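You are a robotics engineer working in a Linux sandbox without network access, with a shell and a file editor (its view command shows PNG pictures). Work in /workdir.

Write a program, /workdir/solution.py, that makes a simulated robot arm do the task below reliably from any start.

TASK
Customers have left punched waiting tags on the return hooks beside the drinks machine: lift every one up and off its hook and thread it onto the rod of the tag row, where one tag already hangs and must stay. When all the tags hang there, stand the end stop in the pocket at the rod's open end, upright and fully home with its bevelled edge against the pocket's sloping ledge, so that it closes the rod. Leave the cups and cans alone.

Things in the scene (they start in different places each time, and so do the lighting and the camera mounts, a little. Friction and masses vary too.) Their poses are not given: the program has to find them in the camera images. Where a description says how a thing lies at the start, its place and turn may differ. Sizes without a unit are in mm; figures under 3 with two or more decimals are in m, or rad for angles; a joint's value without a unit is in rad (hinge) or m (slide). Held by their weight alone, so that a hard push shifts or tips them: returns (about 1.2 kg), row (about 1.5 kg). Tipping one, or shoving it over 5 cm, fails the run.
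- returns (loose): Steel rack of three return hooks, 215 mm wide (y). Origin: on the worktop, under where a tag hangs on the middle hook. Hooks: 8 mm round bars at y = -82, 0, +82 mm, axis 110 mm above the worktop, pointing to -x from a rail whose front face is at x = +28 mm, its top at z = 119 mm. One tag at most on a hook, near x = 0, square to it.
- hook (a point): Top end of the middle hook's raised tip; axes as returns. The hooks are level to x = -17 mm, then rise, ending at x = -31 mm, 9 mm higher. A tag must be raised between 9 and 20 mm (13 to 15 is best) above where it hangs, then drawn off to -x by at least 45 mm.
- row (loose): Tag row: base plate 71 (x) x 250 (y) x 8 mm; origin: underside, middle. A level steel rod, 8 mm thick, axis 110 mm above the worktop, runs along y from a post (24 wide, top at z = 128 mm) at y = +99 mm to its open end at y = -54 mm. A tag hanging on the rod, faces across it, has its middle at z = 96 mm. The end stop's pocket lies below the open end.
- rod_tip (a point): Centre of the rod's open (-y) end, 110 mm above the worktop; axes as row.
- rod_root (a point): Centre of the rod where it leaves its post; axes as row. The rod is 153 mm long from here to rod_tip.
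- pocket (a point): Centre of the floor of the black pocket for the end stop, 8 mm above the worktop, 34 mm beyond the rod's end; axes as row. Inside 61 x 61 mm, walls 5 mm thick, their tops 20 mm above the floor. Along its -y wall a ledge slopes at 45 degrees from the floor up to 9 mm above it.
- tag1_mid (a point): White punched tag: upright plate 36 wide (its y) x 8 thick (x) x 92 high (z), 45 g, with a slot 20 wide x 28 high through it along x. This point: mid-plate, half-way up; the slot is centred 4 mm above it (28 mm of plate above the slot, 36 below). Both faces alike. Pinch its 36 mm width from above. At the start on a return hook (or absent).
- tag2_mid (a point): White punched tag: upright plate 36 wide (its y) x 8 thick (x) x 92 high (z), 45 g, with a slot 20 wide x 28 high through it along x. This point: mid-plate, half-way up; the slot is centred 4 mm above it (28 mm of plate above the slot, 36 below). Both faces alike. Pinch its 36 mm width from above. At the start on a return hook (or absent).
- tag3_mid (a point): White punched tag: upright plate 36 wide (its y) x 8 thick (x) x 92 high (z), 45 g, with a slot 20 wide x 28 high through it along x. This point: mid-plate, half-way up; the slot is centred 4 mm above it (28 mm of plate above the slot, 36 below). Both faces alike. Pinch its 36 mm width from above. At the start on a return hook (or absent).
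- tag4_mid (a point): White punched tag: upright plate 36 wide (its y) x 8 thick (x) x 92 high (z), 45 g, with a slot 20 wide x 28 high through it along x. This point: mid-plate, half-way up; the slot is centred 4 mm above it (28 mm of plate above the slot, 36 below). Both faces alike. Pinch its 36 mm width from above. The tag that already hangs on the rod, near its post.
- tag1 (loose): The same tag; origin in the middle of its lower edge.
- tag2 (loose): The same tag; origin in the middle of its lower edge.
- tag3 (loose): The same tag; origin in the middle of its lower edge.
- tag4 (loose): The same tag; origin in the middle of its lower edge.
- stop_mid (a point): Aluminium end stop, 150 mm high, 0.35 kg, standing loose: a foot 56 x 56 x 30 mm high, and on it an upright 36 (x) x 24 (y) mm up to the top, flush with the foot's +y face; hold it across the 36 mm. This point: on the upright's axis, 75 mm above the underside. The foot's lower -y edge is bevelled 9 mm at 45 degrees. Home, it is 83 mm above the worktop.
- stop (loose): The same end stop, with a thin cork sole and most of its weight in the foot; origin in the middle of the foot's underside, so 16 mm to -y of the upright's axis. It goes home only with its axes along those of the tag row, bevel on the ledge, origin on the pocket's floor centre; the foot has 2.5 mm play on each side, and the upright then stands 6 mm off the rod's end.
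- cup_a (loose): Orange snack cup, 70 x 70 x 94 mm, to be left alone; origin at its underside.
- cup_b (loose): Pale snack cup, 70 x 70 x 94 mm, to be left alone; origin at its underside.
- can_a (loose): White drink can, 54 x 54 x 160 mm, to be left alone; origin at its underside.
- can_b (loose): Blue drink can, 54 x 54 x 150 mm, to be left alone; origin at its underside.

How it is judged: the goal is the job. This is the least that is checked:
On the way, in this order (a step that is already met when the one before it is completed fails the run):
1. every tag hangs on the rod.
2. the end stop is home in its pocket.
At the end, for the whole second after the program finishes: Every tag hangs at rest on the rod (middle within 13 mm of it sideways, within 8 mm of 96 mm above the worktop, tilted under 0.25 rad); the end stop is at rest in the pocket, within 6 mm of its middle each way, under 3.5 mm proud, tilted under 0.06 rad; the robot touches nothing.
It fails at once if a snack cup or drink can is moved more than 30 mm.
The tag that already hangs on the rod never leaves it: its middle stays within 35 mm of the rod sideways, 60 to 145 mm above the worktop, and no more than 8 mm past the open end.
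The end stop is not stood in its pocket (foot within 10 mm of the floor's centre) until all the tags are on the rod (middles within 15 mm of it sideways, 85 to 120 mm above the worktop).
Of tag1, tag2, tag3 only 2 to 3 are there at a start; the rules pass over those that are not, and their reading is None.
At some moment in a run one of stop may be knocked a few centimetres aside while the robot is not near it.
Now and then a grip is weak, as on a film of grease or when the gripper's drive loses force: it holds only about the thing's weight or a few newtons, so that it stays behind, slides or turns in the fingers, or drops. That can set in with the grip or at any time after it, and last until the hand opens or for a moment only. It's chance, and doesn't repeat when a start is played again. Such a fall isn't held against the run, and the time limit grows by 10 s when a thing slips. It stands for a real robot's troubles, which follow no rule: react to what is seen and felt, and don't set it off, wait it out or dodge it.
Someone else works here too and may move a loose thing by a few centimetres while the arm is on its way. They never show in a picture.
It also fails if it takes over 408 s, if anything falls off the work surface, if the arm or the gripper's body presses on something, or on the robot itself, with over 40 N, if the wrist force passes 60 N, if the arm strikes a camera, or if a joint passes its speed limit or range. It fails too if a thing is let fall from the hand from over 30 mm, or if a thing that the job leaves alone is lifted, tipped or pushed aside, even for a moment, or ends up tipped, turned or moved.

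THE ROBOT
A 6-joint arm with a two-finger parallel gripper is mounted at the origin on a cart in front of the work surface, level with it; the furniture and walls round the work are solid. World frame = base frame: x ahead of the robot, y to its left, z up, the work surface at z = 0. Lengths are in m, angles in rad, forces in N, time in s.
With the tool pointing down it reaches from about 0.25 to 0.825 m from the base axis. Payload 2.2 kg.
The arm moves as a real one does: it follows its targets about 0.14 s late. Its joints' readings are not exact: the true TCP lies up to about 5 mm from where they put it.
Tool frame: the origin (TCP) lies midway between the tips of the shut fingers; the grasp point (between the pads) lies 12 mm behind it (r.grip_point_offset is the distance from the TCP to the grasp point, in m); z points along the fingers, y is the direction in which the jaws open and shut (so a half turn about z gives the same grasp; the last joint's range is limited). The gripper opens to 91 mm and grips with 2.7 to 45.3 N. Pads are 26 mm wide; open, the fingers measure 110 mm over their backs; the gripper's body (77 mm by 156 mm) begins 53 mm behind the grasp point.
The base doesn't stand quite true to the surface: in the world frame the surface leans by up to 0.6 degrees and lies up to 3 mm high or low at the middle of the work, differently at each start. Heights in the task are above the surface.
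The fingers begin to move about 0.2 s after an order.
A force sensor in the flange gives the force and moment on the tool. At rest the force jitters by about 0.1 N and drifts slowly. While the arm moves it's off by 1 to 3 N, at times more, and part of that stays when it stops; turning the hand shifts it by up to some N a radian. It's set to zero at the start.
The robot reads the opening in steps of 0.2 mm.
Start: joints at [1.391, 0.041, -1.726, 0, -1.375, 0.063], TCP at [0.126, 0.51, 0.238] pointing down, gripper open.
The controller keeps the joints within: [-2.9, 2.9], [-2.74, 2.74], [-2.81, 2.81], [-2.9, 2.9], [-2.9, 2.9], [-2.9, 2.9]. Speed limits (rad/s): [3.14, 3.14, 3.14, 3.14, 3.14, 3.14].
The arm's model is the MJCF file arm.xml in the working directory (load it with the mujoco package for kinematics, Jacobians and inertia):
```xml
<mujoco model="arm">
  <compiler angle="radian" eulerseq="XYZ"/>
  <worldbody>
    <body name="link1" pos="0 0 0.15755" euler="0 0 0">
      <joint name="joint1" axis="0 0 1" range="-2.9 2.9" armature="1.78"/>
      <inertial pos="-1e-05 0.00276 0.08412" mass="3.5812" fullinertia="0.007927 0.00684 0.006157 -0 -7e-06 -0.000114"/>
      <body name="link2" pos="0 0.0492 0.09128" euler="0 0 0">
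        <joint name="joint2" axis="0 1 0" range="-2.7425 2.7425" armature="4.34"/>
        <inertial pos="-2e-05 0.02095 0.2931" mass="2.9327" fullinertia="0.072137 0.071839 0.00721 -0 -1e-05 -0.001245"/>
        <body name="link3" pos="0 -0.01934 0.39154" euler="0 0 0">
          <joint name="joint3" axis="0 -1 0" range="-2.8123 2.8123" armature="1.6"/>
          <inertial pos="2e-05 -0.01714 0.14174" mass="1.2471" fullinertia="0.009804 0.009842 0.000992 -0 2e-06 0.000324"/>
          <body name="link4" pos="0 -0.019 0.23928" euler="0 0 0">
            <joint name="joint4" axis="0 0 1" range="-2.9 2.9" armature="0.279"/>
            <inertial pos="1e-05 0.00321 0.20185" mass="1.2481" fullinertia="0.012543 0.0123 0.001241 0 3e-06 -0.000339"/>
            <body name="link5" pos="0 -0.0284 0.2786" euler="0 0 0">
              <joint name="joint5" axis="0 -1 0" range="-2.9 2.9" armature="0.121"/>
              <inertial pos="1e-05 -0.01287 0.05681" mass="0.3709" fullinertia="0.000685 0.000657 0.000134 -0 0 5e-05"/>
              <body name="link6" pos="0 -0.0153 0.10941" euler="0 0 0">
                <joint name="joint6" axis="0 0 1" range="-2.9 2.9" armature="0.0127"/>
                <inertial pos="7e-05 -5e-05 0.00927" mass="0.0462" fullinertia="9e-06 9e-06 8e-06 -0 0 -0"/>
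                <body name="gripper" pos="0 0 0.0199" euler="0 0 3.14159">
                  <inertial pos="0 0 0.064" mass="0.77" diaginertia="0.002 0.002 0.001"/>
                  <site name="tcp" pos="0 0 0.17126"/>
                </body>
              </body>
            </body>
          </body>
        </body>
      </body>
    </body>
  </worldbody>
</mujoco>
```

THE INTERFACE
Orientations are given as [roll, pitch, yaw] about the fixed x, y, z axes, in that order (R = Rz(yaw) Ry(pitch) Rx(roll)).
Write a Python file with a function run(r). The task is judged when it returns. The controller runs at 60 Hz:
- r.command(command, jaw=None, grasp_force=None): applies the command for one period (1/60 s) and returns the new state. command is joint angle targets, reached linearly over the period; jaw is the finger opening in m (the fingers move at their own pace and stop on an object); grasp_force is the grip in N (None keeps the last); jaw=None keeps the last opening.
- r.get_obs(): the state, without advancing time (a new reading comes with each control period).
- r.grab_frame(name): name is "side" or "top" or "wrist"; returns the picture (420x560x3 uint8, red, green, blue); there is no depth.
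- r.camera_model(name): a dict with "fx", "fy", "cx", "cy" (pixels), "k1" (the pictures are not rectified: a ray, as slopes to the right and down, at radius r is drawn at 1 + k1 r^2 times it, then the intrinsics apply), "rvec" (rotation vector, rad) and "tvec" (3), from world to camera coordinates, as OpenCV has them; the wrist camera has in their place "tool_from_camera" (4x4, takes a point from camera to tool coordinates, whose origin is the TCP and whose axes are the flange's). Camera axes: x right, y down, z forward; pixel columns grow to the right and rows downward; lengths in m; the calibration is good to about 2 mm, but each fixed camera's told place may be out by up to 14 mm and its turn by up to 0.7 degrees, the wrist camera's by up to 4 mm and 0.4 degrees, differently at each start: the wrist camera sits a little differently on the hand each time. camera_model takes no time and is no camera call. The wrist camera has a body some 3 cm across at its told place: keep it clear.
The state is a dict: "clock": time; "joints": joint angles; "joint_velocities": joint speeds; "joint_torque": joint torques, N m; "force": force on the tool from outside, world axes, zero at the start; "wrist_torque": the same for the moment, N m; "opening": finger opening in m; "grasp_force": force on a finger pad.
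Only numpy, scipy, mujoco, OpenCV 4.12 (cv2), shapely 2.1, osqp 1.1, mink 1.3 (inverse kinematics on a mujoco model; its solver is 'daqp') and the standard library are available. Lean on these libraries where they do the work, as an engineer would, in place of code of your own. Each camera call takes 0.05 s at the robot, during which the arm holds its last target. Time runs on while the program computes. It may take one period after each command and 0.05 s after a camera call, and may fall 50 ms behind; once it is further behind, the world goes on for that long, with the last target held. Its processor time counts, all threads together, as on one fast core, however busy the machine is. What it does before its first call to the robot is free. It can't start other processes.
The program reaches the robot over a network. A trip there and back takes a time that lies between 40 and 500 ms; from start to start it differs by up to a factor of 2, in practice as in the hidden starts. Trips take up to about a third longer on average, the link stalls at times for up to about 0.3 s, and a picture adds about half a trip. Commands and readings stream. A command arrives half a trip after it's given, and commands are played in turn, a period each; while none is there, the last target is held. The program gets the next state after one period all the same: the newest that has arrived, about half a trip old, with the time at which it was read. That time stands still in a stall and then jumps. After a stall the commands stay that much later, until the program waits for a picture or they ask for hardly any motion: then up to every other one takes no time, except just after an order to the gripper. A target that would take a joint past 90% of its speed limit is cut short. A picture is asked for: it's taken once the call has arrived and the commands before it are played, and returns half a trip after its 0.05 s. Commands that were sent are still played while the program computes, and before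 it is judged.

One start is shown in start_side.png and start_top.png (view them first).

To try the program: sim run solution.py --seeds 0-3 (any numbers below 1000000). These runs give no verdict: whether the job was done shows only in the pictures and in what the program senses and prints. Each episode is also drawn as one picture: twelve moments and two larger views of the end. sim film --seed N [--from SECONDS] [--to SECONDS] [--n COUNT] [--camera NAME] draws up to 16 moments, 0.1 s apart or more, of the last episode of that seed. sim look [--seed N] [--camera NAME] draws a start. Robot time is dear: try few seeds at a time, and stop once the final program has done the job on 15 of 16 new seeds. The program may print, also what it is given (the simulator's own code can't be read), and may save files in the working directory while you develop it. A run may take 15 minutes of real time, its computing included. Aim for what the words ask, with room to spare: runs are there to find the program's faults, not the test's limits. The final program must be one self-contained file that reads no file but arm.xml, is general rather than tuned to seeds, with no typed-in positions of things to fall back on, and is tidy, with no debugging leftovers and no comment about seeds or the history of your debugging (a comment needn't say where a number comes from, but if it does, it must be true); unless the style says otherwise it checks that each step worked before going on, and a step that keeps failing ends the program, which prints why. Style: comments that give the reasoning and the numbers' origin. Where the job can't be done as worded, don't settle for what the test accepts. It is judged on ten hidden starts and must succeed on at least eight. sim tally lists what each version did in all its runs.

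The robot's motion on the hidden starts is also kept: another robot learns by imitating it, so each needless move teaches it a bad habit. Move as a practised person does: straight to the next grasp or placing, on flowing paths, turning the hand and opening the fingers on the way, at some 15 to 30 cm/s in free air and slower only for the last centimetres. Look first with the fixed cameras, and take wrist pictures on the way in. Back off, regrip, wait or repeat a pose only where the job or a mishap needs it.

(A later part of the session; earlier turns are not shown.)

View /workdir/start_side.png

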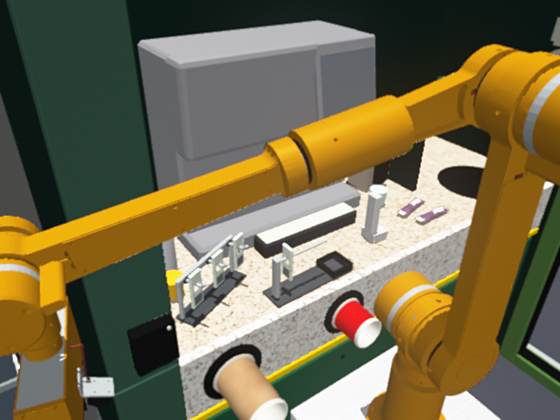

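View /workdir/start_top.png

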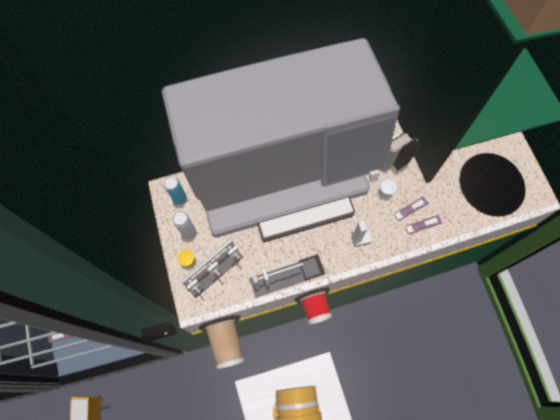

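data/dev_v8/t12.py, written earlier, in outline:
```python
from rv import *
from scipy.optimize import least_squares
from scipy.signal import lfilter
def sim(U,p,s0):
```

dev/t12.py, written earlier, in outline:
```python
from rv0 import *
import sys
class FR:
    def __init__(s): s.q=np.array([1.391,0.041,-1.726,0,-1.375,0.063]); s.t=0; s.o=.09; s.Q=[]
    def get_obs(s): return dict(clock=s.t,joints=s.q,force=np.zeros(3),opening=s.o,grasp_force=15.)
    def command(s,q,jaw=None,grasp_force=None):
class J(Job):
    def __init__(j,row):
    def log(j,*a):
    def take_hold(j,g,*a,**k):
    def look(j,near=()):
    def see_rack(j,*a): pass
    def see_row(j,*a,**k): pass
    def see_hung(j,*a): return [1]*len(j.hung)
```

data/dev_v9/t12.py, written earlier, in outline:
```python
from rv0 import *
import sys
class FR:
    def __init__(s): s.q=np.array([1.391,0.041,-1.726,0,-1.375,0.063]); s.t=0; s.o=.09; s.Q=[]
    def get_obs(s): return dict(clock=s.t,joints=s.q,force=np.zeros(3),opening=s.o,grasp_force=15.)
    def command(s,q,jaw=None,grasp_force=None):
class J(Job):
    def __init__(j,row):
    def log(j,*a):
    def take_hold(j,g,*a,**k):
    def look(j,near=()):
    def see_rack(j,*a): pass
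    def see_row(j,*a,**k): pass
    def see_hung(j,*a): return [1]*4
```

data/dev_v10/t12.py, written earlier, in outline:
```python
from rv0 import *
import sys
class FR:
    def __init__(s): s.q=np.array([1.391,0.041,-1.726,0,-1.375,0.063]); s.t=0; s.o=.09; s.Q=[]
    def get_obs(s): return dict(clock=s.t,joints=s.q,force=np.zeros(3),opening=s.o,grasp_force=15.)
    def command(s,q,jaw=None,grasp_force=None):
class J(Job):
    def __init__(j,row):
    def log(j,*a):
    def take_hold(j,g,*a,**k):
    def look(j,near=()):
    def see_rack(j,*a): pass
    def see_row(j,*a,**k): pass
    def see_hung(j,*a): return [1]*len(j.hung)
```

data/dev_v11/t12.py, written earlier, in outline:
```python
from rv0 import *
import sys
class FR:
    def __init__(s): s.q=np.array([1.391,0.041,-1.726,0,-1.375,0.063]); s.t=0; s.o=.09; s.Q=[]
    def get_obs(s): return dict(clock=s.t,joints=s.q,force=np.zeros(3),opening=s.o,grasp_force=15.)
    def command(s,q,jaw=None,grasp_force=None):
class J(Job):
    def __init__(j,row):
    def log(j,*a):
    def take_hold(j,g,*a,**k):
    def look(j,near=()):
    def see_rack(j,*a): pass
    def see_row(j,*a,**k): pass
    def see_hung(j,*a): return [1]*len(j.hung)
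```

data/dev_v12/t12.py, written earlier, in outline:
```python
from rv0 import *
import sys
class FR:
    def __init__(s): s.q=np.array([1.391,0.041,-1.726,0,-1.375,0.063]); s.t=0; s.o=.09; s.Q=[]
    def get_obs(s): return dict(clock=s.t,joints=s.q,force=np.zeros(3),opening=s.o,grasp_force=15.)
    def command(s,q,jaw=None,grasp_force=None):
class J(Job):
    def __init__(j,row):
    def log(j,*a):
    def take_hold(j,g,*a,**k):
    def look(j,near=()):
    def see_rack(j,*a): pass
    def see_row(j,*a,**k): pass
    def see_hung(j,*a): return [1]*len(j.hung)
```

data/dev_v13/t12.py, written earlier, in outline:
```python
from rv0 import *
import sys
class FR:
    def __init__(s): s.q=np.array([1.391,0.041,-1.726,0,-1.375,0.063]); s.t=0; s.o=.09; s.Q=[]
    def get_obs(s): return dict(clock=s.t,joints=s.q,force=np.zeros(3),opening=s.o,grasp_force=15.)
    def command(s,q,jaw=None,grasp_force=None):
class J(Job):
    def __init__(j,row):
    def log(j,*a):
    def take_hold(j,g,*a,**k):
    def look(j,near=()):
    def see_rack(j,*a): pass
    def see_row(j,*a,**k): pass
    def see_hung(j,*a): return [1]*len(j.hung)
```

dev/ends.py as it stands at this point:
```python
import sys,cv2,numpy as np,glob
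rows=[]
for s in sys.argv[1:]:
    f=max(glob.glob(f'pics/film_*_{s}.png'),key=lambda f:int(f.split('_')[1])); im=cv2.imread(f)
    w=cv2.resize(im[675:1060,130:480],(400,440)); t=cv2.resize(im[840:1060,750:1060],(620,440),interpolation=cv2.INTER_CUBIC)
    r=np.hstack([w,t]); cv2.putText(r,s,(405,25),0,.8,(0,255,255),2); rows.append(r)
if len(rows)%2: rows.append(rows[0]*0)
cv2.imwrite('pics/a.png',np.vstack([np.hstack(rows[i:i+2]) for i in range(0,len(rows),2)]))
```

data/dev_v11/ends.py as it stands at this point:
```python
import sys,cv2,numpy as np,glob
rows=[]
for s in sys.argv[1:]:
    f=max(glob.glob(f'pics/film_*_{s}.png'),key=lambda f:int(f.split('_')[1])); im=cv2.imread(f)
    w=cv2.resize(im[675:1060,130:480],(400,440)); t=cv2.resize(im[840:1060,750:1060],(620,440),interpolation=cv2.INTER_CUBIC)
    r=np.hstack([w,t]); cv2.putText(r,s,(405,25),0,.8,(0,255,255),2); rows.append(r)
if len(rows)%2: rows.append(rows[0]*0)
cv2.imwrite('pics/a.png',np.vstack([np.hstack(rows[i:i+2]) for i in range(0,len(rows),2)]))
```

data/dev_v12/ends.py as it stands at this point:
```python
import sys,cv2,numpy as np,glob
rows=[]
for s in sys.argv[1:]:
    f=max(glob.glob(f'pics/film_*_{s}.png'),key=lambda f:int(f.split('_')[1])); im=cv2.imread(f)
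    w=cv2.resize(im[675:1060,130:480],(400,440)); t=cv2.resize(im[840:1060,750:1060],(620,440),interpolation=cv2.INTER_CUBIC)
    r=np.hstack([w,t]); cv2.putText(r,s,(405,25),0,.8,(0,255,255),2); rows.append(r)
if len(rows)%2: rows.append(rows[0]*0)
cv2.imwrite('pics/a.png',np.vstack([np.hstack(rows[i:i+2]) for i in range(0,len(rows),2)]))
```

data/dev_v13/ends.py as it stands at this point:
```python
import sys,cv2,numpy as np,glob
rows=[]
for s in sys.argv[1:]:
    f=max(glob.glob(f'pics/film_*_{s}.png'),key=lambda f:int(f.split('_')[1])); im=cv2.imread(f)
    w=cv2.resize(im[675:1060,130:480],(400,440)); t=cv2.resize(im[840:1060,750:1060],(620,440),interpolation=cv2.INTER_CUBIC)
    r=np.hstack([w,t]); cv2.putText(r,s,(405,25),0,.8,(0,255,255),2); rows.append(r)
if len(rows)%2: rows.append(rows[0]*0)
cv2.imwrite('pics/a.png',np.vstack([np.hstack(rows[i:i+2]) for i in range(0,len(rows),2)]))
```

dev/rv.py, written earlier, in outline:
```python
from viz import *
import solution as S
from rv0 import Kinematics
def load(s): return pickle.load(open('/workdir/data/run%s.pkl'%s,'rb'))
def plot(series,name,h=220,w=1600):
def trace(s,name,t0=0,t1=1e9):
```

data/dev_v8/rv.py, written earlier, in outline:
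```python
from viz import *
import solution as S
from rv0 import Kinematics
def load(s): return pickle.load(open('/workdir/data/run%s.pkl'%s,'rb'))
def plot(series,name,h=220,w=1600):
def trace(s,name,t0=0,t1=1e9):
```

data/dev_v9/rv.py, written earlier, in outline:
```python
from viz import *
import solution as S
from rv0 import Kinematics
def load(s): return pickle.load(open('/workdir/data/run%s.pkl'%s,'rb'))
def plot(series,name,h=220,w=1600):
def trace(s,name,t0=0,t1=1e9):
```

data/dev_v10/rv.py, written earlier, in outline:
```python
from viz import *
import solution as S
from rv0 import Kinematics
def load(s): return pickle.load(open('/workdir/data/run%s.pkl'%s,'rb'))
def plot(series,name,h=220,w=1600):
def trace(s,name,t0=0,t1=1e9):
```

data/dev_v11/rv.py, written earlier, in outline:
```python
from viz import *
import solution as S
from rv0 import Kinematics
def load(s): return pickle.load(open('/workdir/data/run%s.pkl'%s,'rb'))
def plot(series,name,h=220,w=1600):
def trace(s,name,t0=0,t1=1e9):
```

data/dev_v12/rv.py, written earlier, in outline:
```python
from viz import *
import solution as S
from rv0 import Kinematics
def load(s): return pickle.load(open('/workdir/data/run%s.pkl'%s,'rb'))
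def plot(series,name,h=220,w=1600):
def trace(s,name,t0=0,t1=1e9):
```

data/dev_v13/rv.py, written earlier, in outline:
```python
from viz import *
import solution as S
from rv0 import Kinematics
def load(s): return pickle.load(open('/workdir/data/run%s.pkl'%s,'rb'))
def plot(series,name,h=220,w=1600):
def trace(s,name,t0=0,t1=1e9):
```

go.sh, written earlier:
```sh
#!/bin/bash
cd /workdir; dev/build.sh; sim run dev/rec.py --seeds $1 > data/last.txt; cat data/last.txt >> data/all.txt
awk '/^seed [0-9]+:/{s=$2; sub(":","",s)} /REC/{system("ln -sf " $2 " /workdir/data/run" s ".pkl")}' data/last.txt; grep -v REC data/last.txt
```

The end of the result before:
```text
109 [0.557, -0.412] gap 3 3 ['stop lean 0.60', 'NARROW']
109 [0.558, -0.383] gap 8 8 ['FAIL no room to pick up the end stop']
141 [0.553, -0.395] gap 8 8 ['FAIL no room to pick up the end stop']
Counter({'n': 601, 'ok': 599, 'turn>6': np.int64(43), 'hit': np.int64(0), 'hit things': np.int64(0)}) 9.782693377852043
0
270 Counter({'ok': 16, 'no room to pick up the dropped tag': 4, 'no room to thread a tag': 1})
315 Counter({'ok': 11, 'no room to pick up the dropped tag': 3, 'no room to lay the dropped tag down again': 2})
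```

```bash
cd /workdir/dev && cat > t54.py <<'E'
from t12 import *
from collections import Counter
S.settle=lambda v,t,*a,**k:Fit(t.pose,1,1); S.print=lambda *a:None; S.find_in_pocket=lambda v,h,o:Fit(h,1,30)
rng=np.random.default_rng(2); C=Counter()
class J2(J):
    def see_rack(j,*a): j.rack=j.T[0]
    def see_row(j,*a,**k): j.row=j.T[1]
    def log(j,*a):
        if a[0]=='  replanned': C['replanned']+=1
for row in R:
  for k in range(3):
    j=J2(row); j.T=[j.rack,j.row,j.stop]; S.find_stop=lambda v,g,o,s:Fit(j.T[2],1,20); C['n']+=1
    j.rack,j.row,j.stop=[shift(*rng.uniform(-.014,.014,2))@T@about_z(rng.normal()*.03) for T in j.T]
    try: j.run(); C['ok']+=1
    except Failure as e: j.out.append('FAIL %s'%e)
    G=[K.clearance([K.forward(q)],o,(),q) for q,o in j.r.Q[::3]]; g=min(G+[1])
    if g<.004 or any(o[0] in 'F' for o in j.out): print(int(row[0]),'gap %.0f at %.1f'%(g*1000,np.argmin(G+[1])/20),j.out)
print(C)
E
python t54.py
```

```text
Counter({'n': 144, 'ok': 144})
```

```bash
cd /workdir && awk 'length>104' solution.py; md5sum solution.py | tee data/final.md5; sim run solution.py --seeds 609; sim run solution.py --seeds 700-703 2>&1 | tee -a data/final5.txt; python dev/ends.py 700 701 702 703
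```

View /workdir/pics/a.png

```text
612062c6578d13ae197df85f410b12e6  solution.py
seed 609: ran (55.82 s, 1.38 s of it while the program computed)
  peaks (forces smoothed over 0.04 s; joint_speed as a share of its limit): {'wrist_N': 4.8, 'joint_speed': 0.66}; upsets: ['stop was moved 28 mm at 10.2 s', 'stop knocked at 36.0 s']
  printed:
    While trying to move a tag to the rod: the grip was weak
    While trying to move a tag to the rod: the grip was weak
    Done: 4 tags hang on the rod, tilted by at most 0.02 rad; the end stop reads 0.9 mm proud and 0.003 rad tilted.
seed 609 drawn, picture: /workdir/pics/film_104_609.png
1 run
seed 700: ran (41.64 s, 0.8 s of it while the program computed)
  peaks (forces smoothed over 0.04 s; joint_speed as a share of its limit): {'wrist_N': 3.91, 'joint_speed': 0.46}; upsets: ['stop was moved 31 mm at 5.1 s', 'stop knocked at 25.0 s']
  printed:
    Done: 3 tags hang on the rod, tilted by at most 0.02 rad; the end stop reads 0.6 mm proud and 0.001 rad tilted.
seed 701: ran (52.75 s, 1.05 s of it while the program computed)
  peaks (forces smoothed over 0.04 s; joint_speed as a share of its limit): {'wrist_N': 8.28, 'joint_speed': 0.73}; upsets: ['stop was moved 23 mm at 13.1 s']
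  printed:
    While trying to move a tag to the rod: the grip was weak
    Done: 4 tags hang on the rod, tilted by at most 0.03 rad; the end stop reads 0.7 mm proud and 0.004 rad tilted.
seed 702: ran (44.33 s, 2.31 s of it while the program computed)
  peaks (forces smoothed over 0.04 s; joint_speed as a share of its limit): {'wrist_N': 1.64, 'joint_speed': 0.71}; upsets: ['stop knocked at 11.9 s']
  printed:
    While trying to get the tags to hang straight: a tag does not hang as it should
    While trying to get the tags to hang straight: the dropped tag is not in sight
    While trying to get the tags to hang straight: the dropped tag is not in sight
    While trying to get the tags to hang straight: the dropped tag is not in sight
    While trying to get the tags to hang straight: the dropped tag is not in sight
    Stopped: could not get the tags to hang straight in 5 tries
seed 703: ran (40.87 s, 0.99 s of it while the program computed)
  peaks (forces smoothed over 0.04 s; joint_speed as a share of its limit): {'wrist_N': 9.37, 'joint_speed': 0.41}
  printed:
    Done: 3 tags hang on the rod, tilted by at most 0.02 rad; the end stop reads 0.5 mm proud and 0.002 rad tilted.
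seed 700 drawn, picture: /workdir/pics/film_108_700.png
seed 701 drawn, picture: /workdir/pics/film_108_701.png
seed 702 drawn, picture: /workdir/pics/film_108_702.png
seed 703 drawn, picture: /workdir/pics/film_108_703.png
4 run
```

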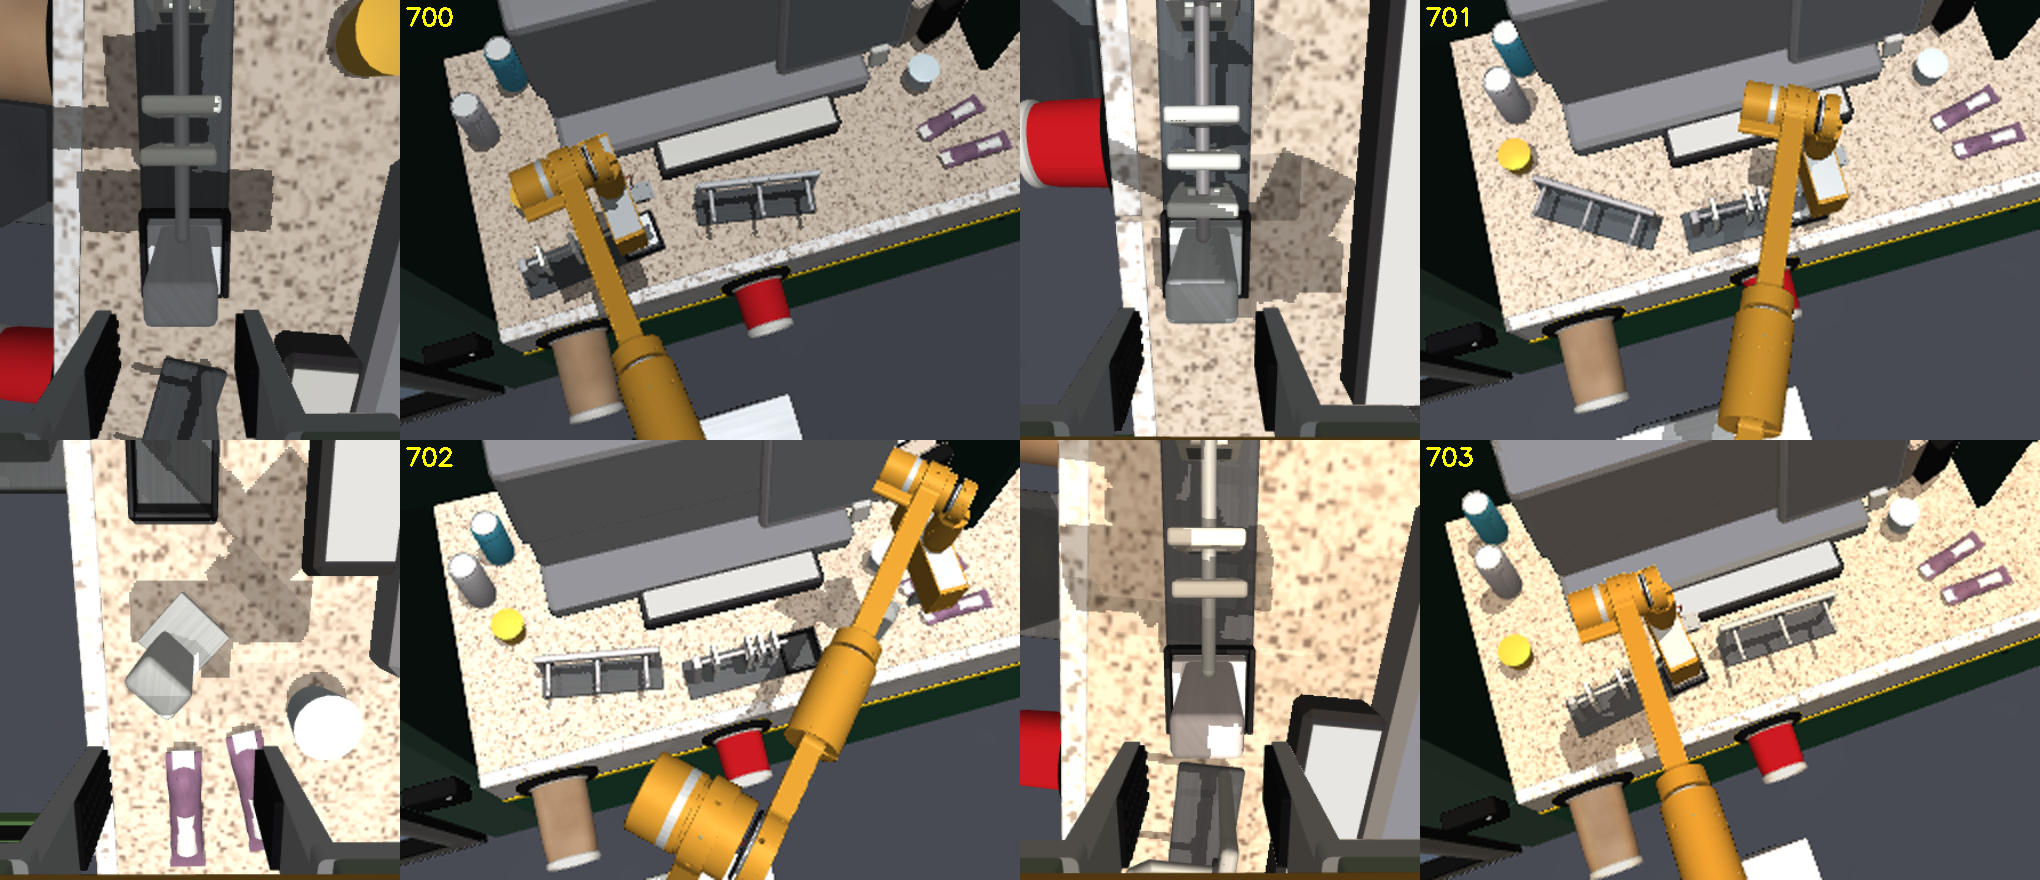

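```bash
cd /workdir && sim film --seed 702 --from 33 --to 39 --n 8 --camera wrist; cp $(ls -t pics/part_*_702.png | head -1) pics/b.png; dev/go.sh 702 | grep -v "hook"; cd dev; python - <<'E'
from rv import *
log,pics,fits=load(702); print(len(pics)); sheet(702,'../pics/a.png',[10,11,12,13],1.7,2)
E
```

View /workdir/pics/a.png

View /workdir/pics/b.png

```text
picture: /workdir/pics/part_20_702.png
seed 702: ran (53.28 s, 1.44 s of it while the program computed)
  peaks (forces smoothed over 0.04 s; joint_speed as a share of its limit): {'wrist_N': 5.73, 'joint_speed': 0.71}; upsets: ['stop knocked at 11.9 s']
  printed:
    4.8 rack [ 480.2   45.     3.9   -0.7   -6.1 -166.9] 0.75
    4.8 grasp [ 475.7   45.9  109.9   -0.7   -6.1 -166.9] 0.058
    9.8   held [-1.1 -0.  -1.6  0.2 -4.2  2.8] 0.86 15.0 0.0358 [ 0.1  0.5 -0.6]
    9.8 row [ 457.5 -231.     1.4   -3.4  -12.4    3.3] 0.92
    9.8   hung 0 [74.3 -0.  -0.  -1.2  0.9 -2.6] 0.69
    12.2   held [ 0.1 -0.   0.1  0.  -0.4 -0.1] 0.66 15.0 0.0358 [-0.4  0.1  0.2]
    12.2 row [ 457.1 -228.     1.3   -3.3  -12.5    1.8] 0.82
    12.2   rod in tag [ 3.   0.4 -6.9  0.4  0.3 -1.1] slant 0
    12.2   error -0.3 2.7
    15.2 rack [ 477.1   44.7    2.     0.3   -2.9 -168.2] 0.78
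    15.2 grasp [ 465.3  -36.7  107.9    0.3   -2.9 -168.2] 0.058
    While trying to move a tag to the rod: the grip was weak
    19.6 rack [ 479.1   45.     3.8    0.    -6.1 -167.1] 0.8
    19.6 grasp [ 468.5  -37.2  109.8    0.    -6.1 -167.1] 0.058
    24.2   held [ 0.3  0.4 -0.2  6.7  0.2  6.2] 0.77 15.0 0.036 [0.2 0.8 0.1]
    24.2 row [ 457.3 -229.5    0.6   -6.4  -13.4    6.3] 0.93
    24.2   hung 0 [74.3 -0.1 -0.   1.1  0.2 -5.7] 0.62
    24.2   hung 1 [15.7 -0.8  0.   4.3 -6.5 -2. ] 0.63
    26.4   held [ 0.1 -0.1  0.1 -0.  -0.1 -0.1] 0.86 7.0 0.036 [0.1 0.6 0.6]
    26.4 row [ 457.  -228.7    1.6   -5.5  -12.7    1.3] 0.74
    26.4   rod in tag [ 0.6  0.6 -6.1  1.5 -1.1 -4.9] slant 0
    26.4   error -0.3 1.6
    29.6 rack [ 480.    45.4    3.9    0.3   -4.9 -168.1] 0.78
    29.6 grasp [ 491.5  126.5  109.9    0.3   -4.9 -168.1] 0.058
    35.1   held [-0.5 -0.  -1.5  0.1 -7.5  0.5] 0.85 15.0 0.0358 [-0.2  0.4 -0.2]
    35.1 row [ 458.1 -230.3    0.9   -6.2  -14.     3.7] 0.93
    35.1   hung 0 [74.1 -0.  -0.   0.5  0.4 -1. ] 0.66
    35.1   hung 1 [15.5 -0.7 -0.   5.3 -5.1  0.3] 0.66
    35.1   hung 2 [-6.7 -0.4 -0.  62.4 -1.9  7.1] 0.72
    37.2   held [-0.  -0.   0.  -0.   0.1 -0. ] 0.85 15.0 0.0358 [-0.2 -0.4  0.3]
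    37.2 row [ 456.7 -228.8    0.7   -6.1  -13.1    2.4] 0.91
    37.2   rod in tag [ 1.6  1.7 -7.2  2.  -0.8 -1.5] slant 0
    37.2   error -1.3 2.7
    39.4 row [ 456.9 -229.1    2.    -1.6  -12.4    0.5] 0.86
    39.4   hung 0 [74.5 -0.1  0.   0.   1.2  4.5] 0.58
    39.4   hung 1 [16.1 -0.4  0.1 20.1  2.8  0.3] 0.68
    39.4   hung 2 [-6.1 -1.   0.1 48.   4.5  3.6] 0.65
    39.4   hung 3 [-27.3   0.    0.   -5.5   1.9   3.3] 0.77
    41.4 stop [ 421.2 -441.3    3.9    0.     0.  2327.3] [ 462.6 -447.8   -0.4  -13.2   -4.6 2396.6] 0.89 21.7
    41.4 grasp [ 450.7 -459.5  104.4   -4.8  -10.1  825.8] 0.066
    46.6   held [-0.1  0.3  2.3 -2.  -0.1 -0.1] 0.89 25.0 0.036 [-0.8 -0.9 -3.5]
    46.6 row [ 454.2 -225.9    1.3   -0.3   -9.2   -1.3] 0.83
    48.4   held [-0.  -0.6  0.3 -5.2  0.1 -0.4] 0.94 12.0 0.036 [-0.9 -0.3 -3.2]
    48.4 row [ 455.7 -226.3    1.4   -0.4   -9.2    0. ] 0.83
    48.4   stop in pocket [-1.6 -1.4 28.2 -5.4  0.3 -1.5]
    50.0   held [-0.  -0.1  0.2 -2.3  0.2 -0.1] 0.95 12.0 0.036 [-0.8 -1.2 -1.9]
    50.0 row [ 455.7 -226.7    1.5   -0.4   -9.2    0.7] 0.87
    50.0   stop in pocket [ 0.1  0.4  1.2 -2.4  0.  -0.4]
    51.8 row [ 455.2 -227.1    1.5   -0.2   -9.     1.6] 0.81
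    51.8 seated 0.86
    51.8   stop at rest [-0.3  1.4 -0.6 -6.4  4.9  2.7]
    Done: 4 tags hang on the rod, tilted by at most 0.05 rad; the end stop reads -0.6 mm proud and 0.008 rad tilted.
seed 702 drawn, picture: /workdir/pics/film_109_702.png
1 run
19
```

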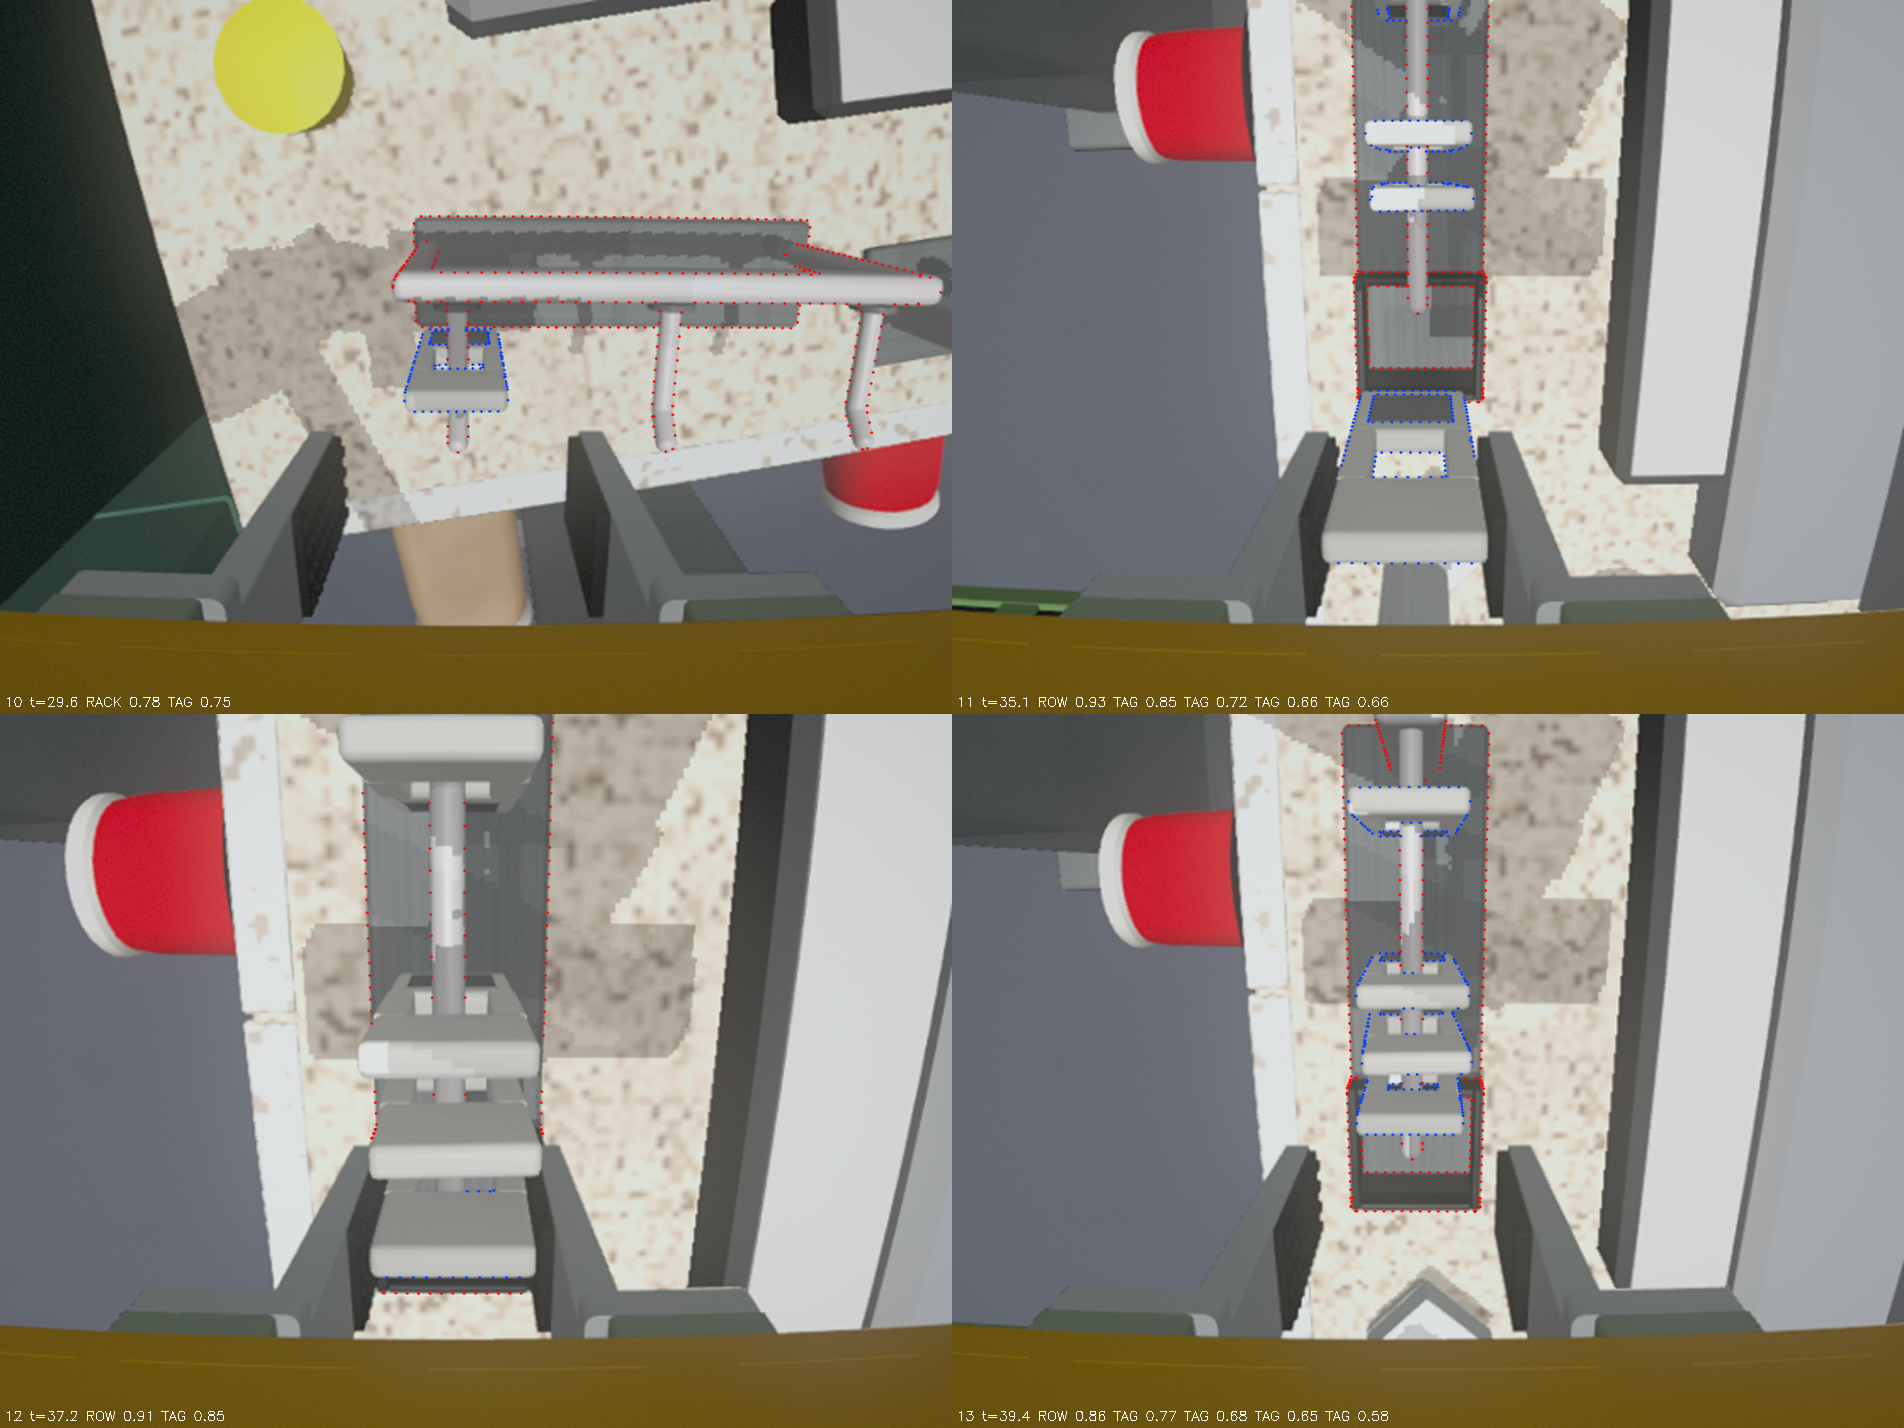

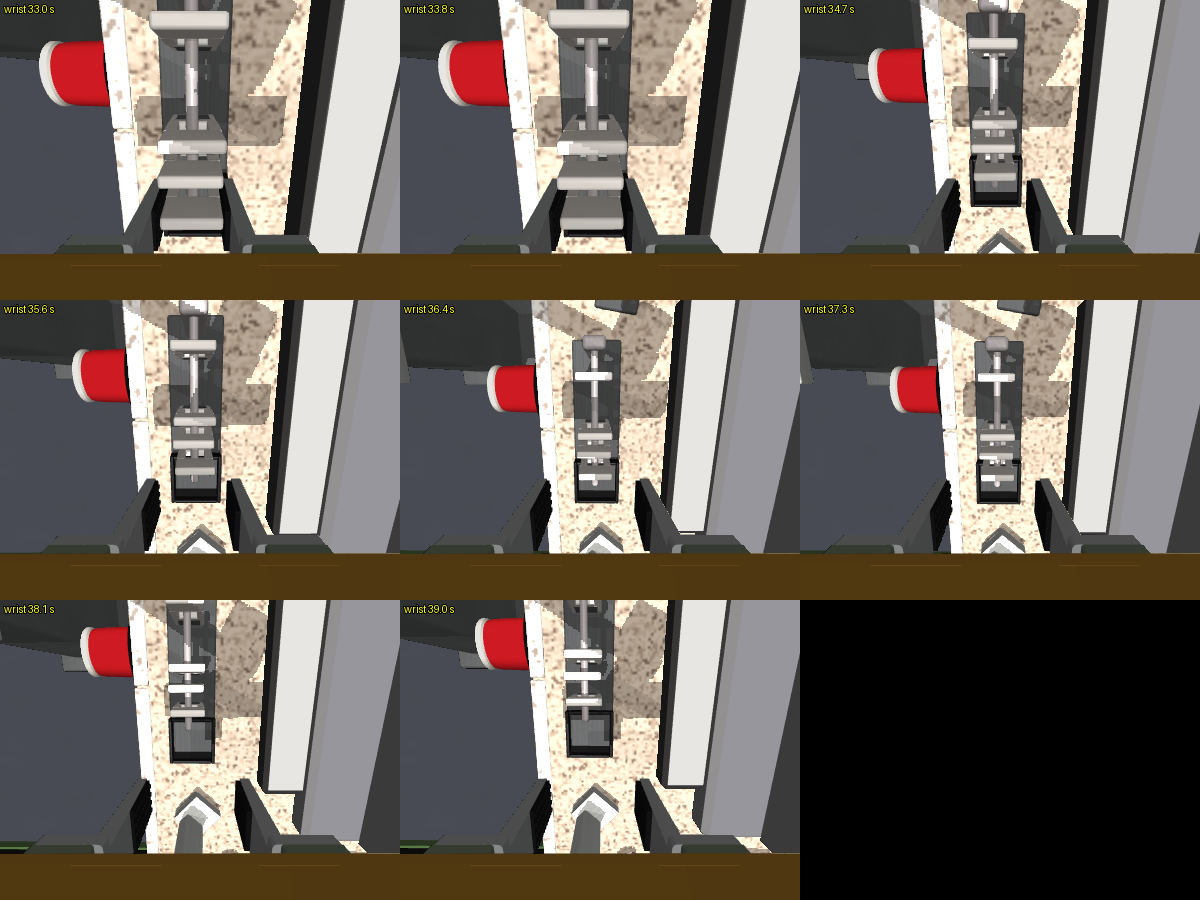

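```bash
cd /workdir/dev && cat > t55.py <<'E'
from rv import *
import glob,os
def things(l): return [Thing(getattr(S,a),b) for a,b in l]
rng=np.random.default_rng(0); tot=bad=0; lows=[]; E=[]; t0=time.time()
for f in sorted(glob.glob('../data/r_*.pkl'),key=os.path.getmtime)[8:]:
    log,pics,fits=pickle.load(open(f,'rb'))
    for i,p in enumerate(pics):
        xs=[y for y in fits if y[0]==i]
        if p[0]!='wrist' or p[3]['grasp_force']>1 or not xs or xs[0][2]!='ROW' or not any(y[2]=='TAG' for y in xs): continue
        row=xs[0][3]; hand=things(xs[0][4][:2]); hung=[b for a,b in xs[0][4] if a=='TAG']
        if len(hung)<3: continue
        res=[]
        for k in range(20):
            im=np.clip(p[1]+rng.normal(0,1.5,p[1].shape),0,255).astype(np.uint8); v=View(im,p[2],xs[0][1]@pose(rng.normal(0,.0004,3)),350)
            ys=[(inv(row)@T)[1,3]+rng.normal()*.002 for T in hung]; fr=[row@shift(0,y,BAR_Z)@about_z(np.pi/2) for y in ys]; H=[hanging(F) for F in fr]
            for n,F in enumerate(fr):
                ft=find_hanging(v,F,hand+[Thing(ROW,row)]+[Thing(TAG,T) for m,T in enumerate(H) if m!=n],.0115 if n else .022)
                if ft.support>.5: H[n]=ft.pose
                if n: res.append((ft.support,tilt_of(inv(row)@ft.pose),(inv(row)@ft.pose)[1,3]-(inv(row)@hung[n])[1,3]))
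        res=np.array(res); b=((res[:,0]<.4)|((res[:,0]>.5)&(res[:,1]>.17))).sum(); tot+=len(res); bad+=b
        # an empty place: between the post's tag and the next, and at the rod's end
        e=find_hanging(v,row@shift(0,.046,BAR_Z)@about_z(np.pi/2),hand+[Thing(ROW,row)]+[Thing(TAG,T) for T in H],.0115).support
        print(f[10:17],i,'min %.2f med %.2f tilt %.2f dy %.0f bad %d empty %.2f'%(res[:,0].min(),np.median(res[:,0]),res[:,1].max(),1000*np.abs(res[:,2]).max(),b,e))
print(bad,tot,(time.time()-t0)/tot)
E
python t55.py
```

```text
0.22936 9 min 0.72 med 0.78 tilt 0.08 dy 3 bad 0 empty 0.05
0.22391 9 min 0.67 med 0.77 tilt 0.06 dy 3 bad 0 empty 0.20
0.22391 14 min 0.00 med 0.79 tilt 0.09 dy 12 bad 5 empty 0.00
0.21676 9 min 0.63 med 0.73 tilt 0.04 dy 2 bad 0 empty 0.12
0.21676 14 min 0.00 med 0.73 tilt 0.33 dy 14 bad 15 empty 0.00
0.23109 9 min 0.62 med 0.69 tilt 0.03 dy 1 bad 0 empty 0.14
0.23109 14 min 0.62 med 0.69 tilt 0.05 dy 2 bad 0 empty 0.13
0.24421 9 min 0.73 med 0.80 tilt 0.02 dy 2 bad 0 empty 0.19
0.22936 9 min 0.72 med 0.76 tilt 0.03 dy 3 bad 0 empty 0.06
0.22573 9 min 0.76 med 0.83 tilt 0.05 dy 2 bad 0 empty 0.19
0.21658 12 min 0.74 med 0.82 tilt 0.06 dy 1 bad 0 empty 0.16
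0.23704 10 min 0.79 med 0.84 tilt 0.04 dy 4 bad 0 empty 0.29
0.24609 14 min 0.69 med 0.79 tilt 0.03 dy 2 bad 0 empty 0.37
0.24609 16 min 0.69 med 0.73 tilt 0.04 dy 2 bad 0 empty 0.35
0.22122 8 min 0.69 med 0.78 tilt 0.37 dy 2 bad 20 empty 0.18
0.22122 11 min 0.78 med 0.81 tilt 0.04 dy 1 bad 0 empty 0.15
0.21319 12 min 0.61 med 0.71 tilt 0.05 dy 1 bad 0 empty 0.30
0.21319 12 min 0.59 med 0.72 tilt 0.05 dy 1 bad 0 empty 0.25
0.22301 9 min 0.74 med 0.79 tilt 0.02 dy 2 bad 0 empty 0.16
0.23278 12 min 0.74 med 0.86 tilt 0.03 dy 2 bad 0 empty 0.05
0.24842 12 min 0.59 med 0.79 tilt 0.05 dy 2 bad 0 empty 0.03
0.23868 12 min 0.57 med 0.73 tilt 0.03 dy 2 bad 0 empty 0.22
0.21781 12 min 0.62 med 0.67 tilt 0.05 dy 3 bad 0 empty 0.12
0.20748 10 min 0.65 med 0.70 tilt 0.09 dy 1 bad 0 empty 0.12
0.23593 9 min 0.75 med 0.81 tilt 0.04 dy 4 bad 0 empty 0.11
0.22301 9 min 0.72 med 0.80 tilt 0.05 dy 3 bad 0 empty 0.14
0.23593 9 min 0.74 med 0.83 tilt 0.08 dy 4 bad 0 empty 0.07
0.22128 9 min 0.54 med 0.58 tilt 0.03 dy 2 bad 0 empty 0.09
0.23855 9 min 0.84 med 0.88 tilt 0.02 dy 2 bad 0 empty 0.21
0.22936 9 min 0.74 med 0.77 tilt 0.04 dy 2 bad 0 empty 0.05
0.23868 12 min 0.58 med 0.71 tilt 0.03 dy 1 bad 0 empty 0.14
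0.22801 13 min 0.19 med 0.68 tilt 0.28 dy 13 bad 3 empty 0.18
43 1500 0.02351642386118571
```

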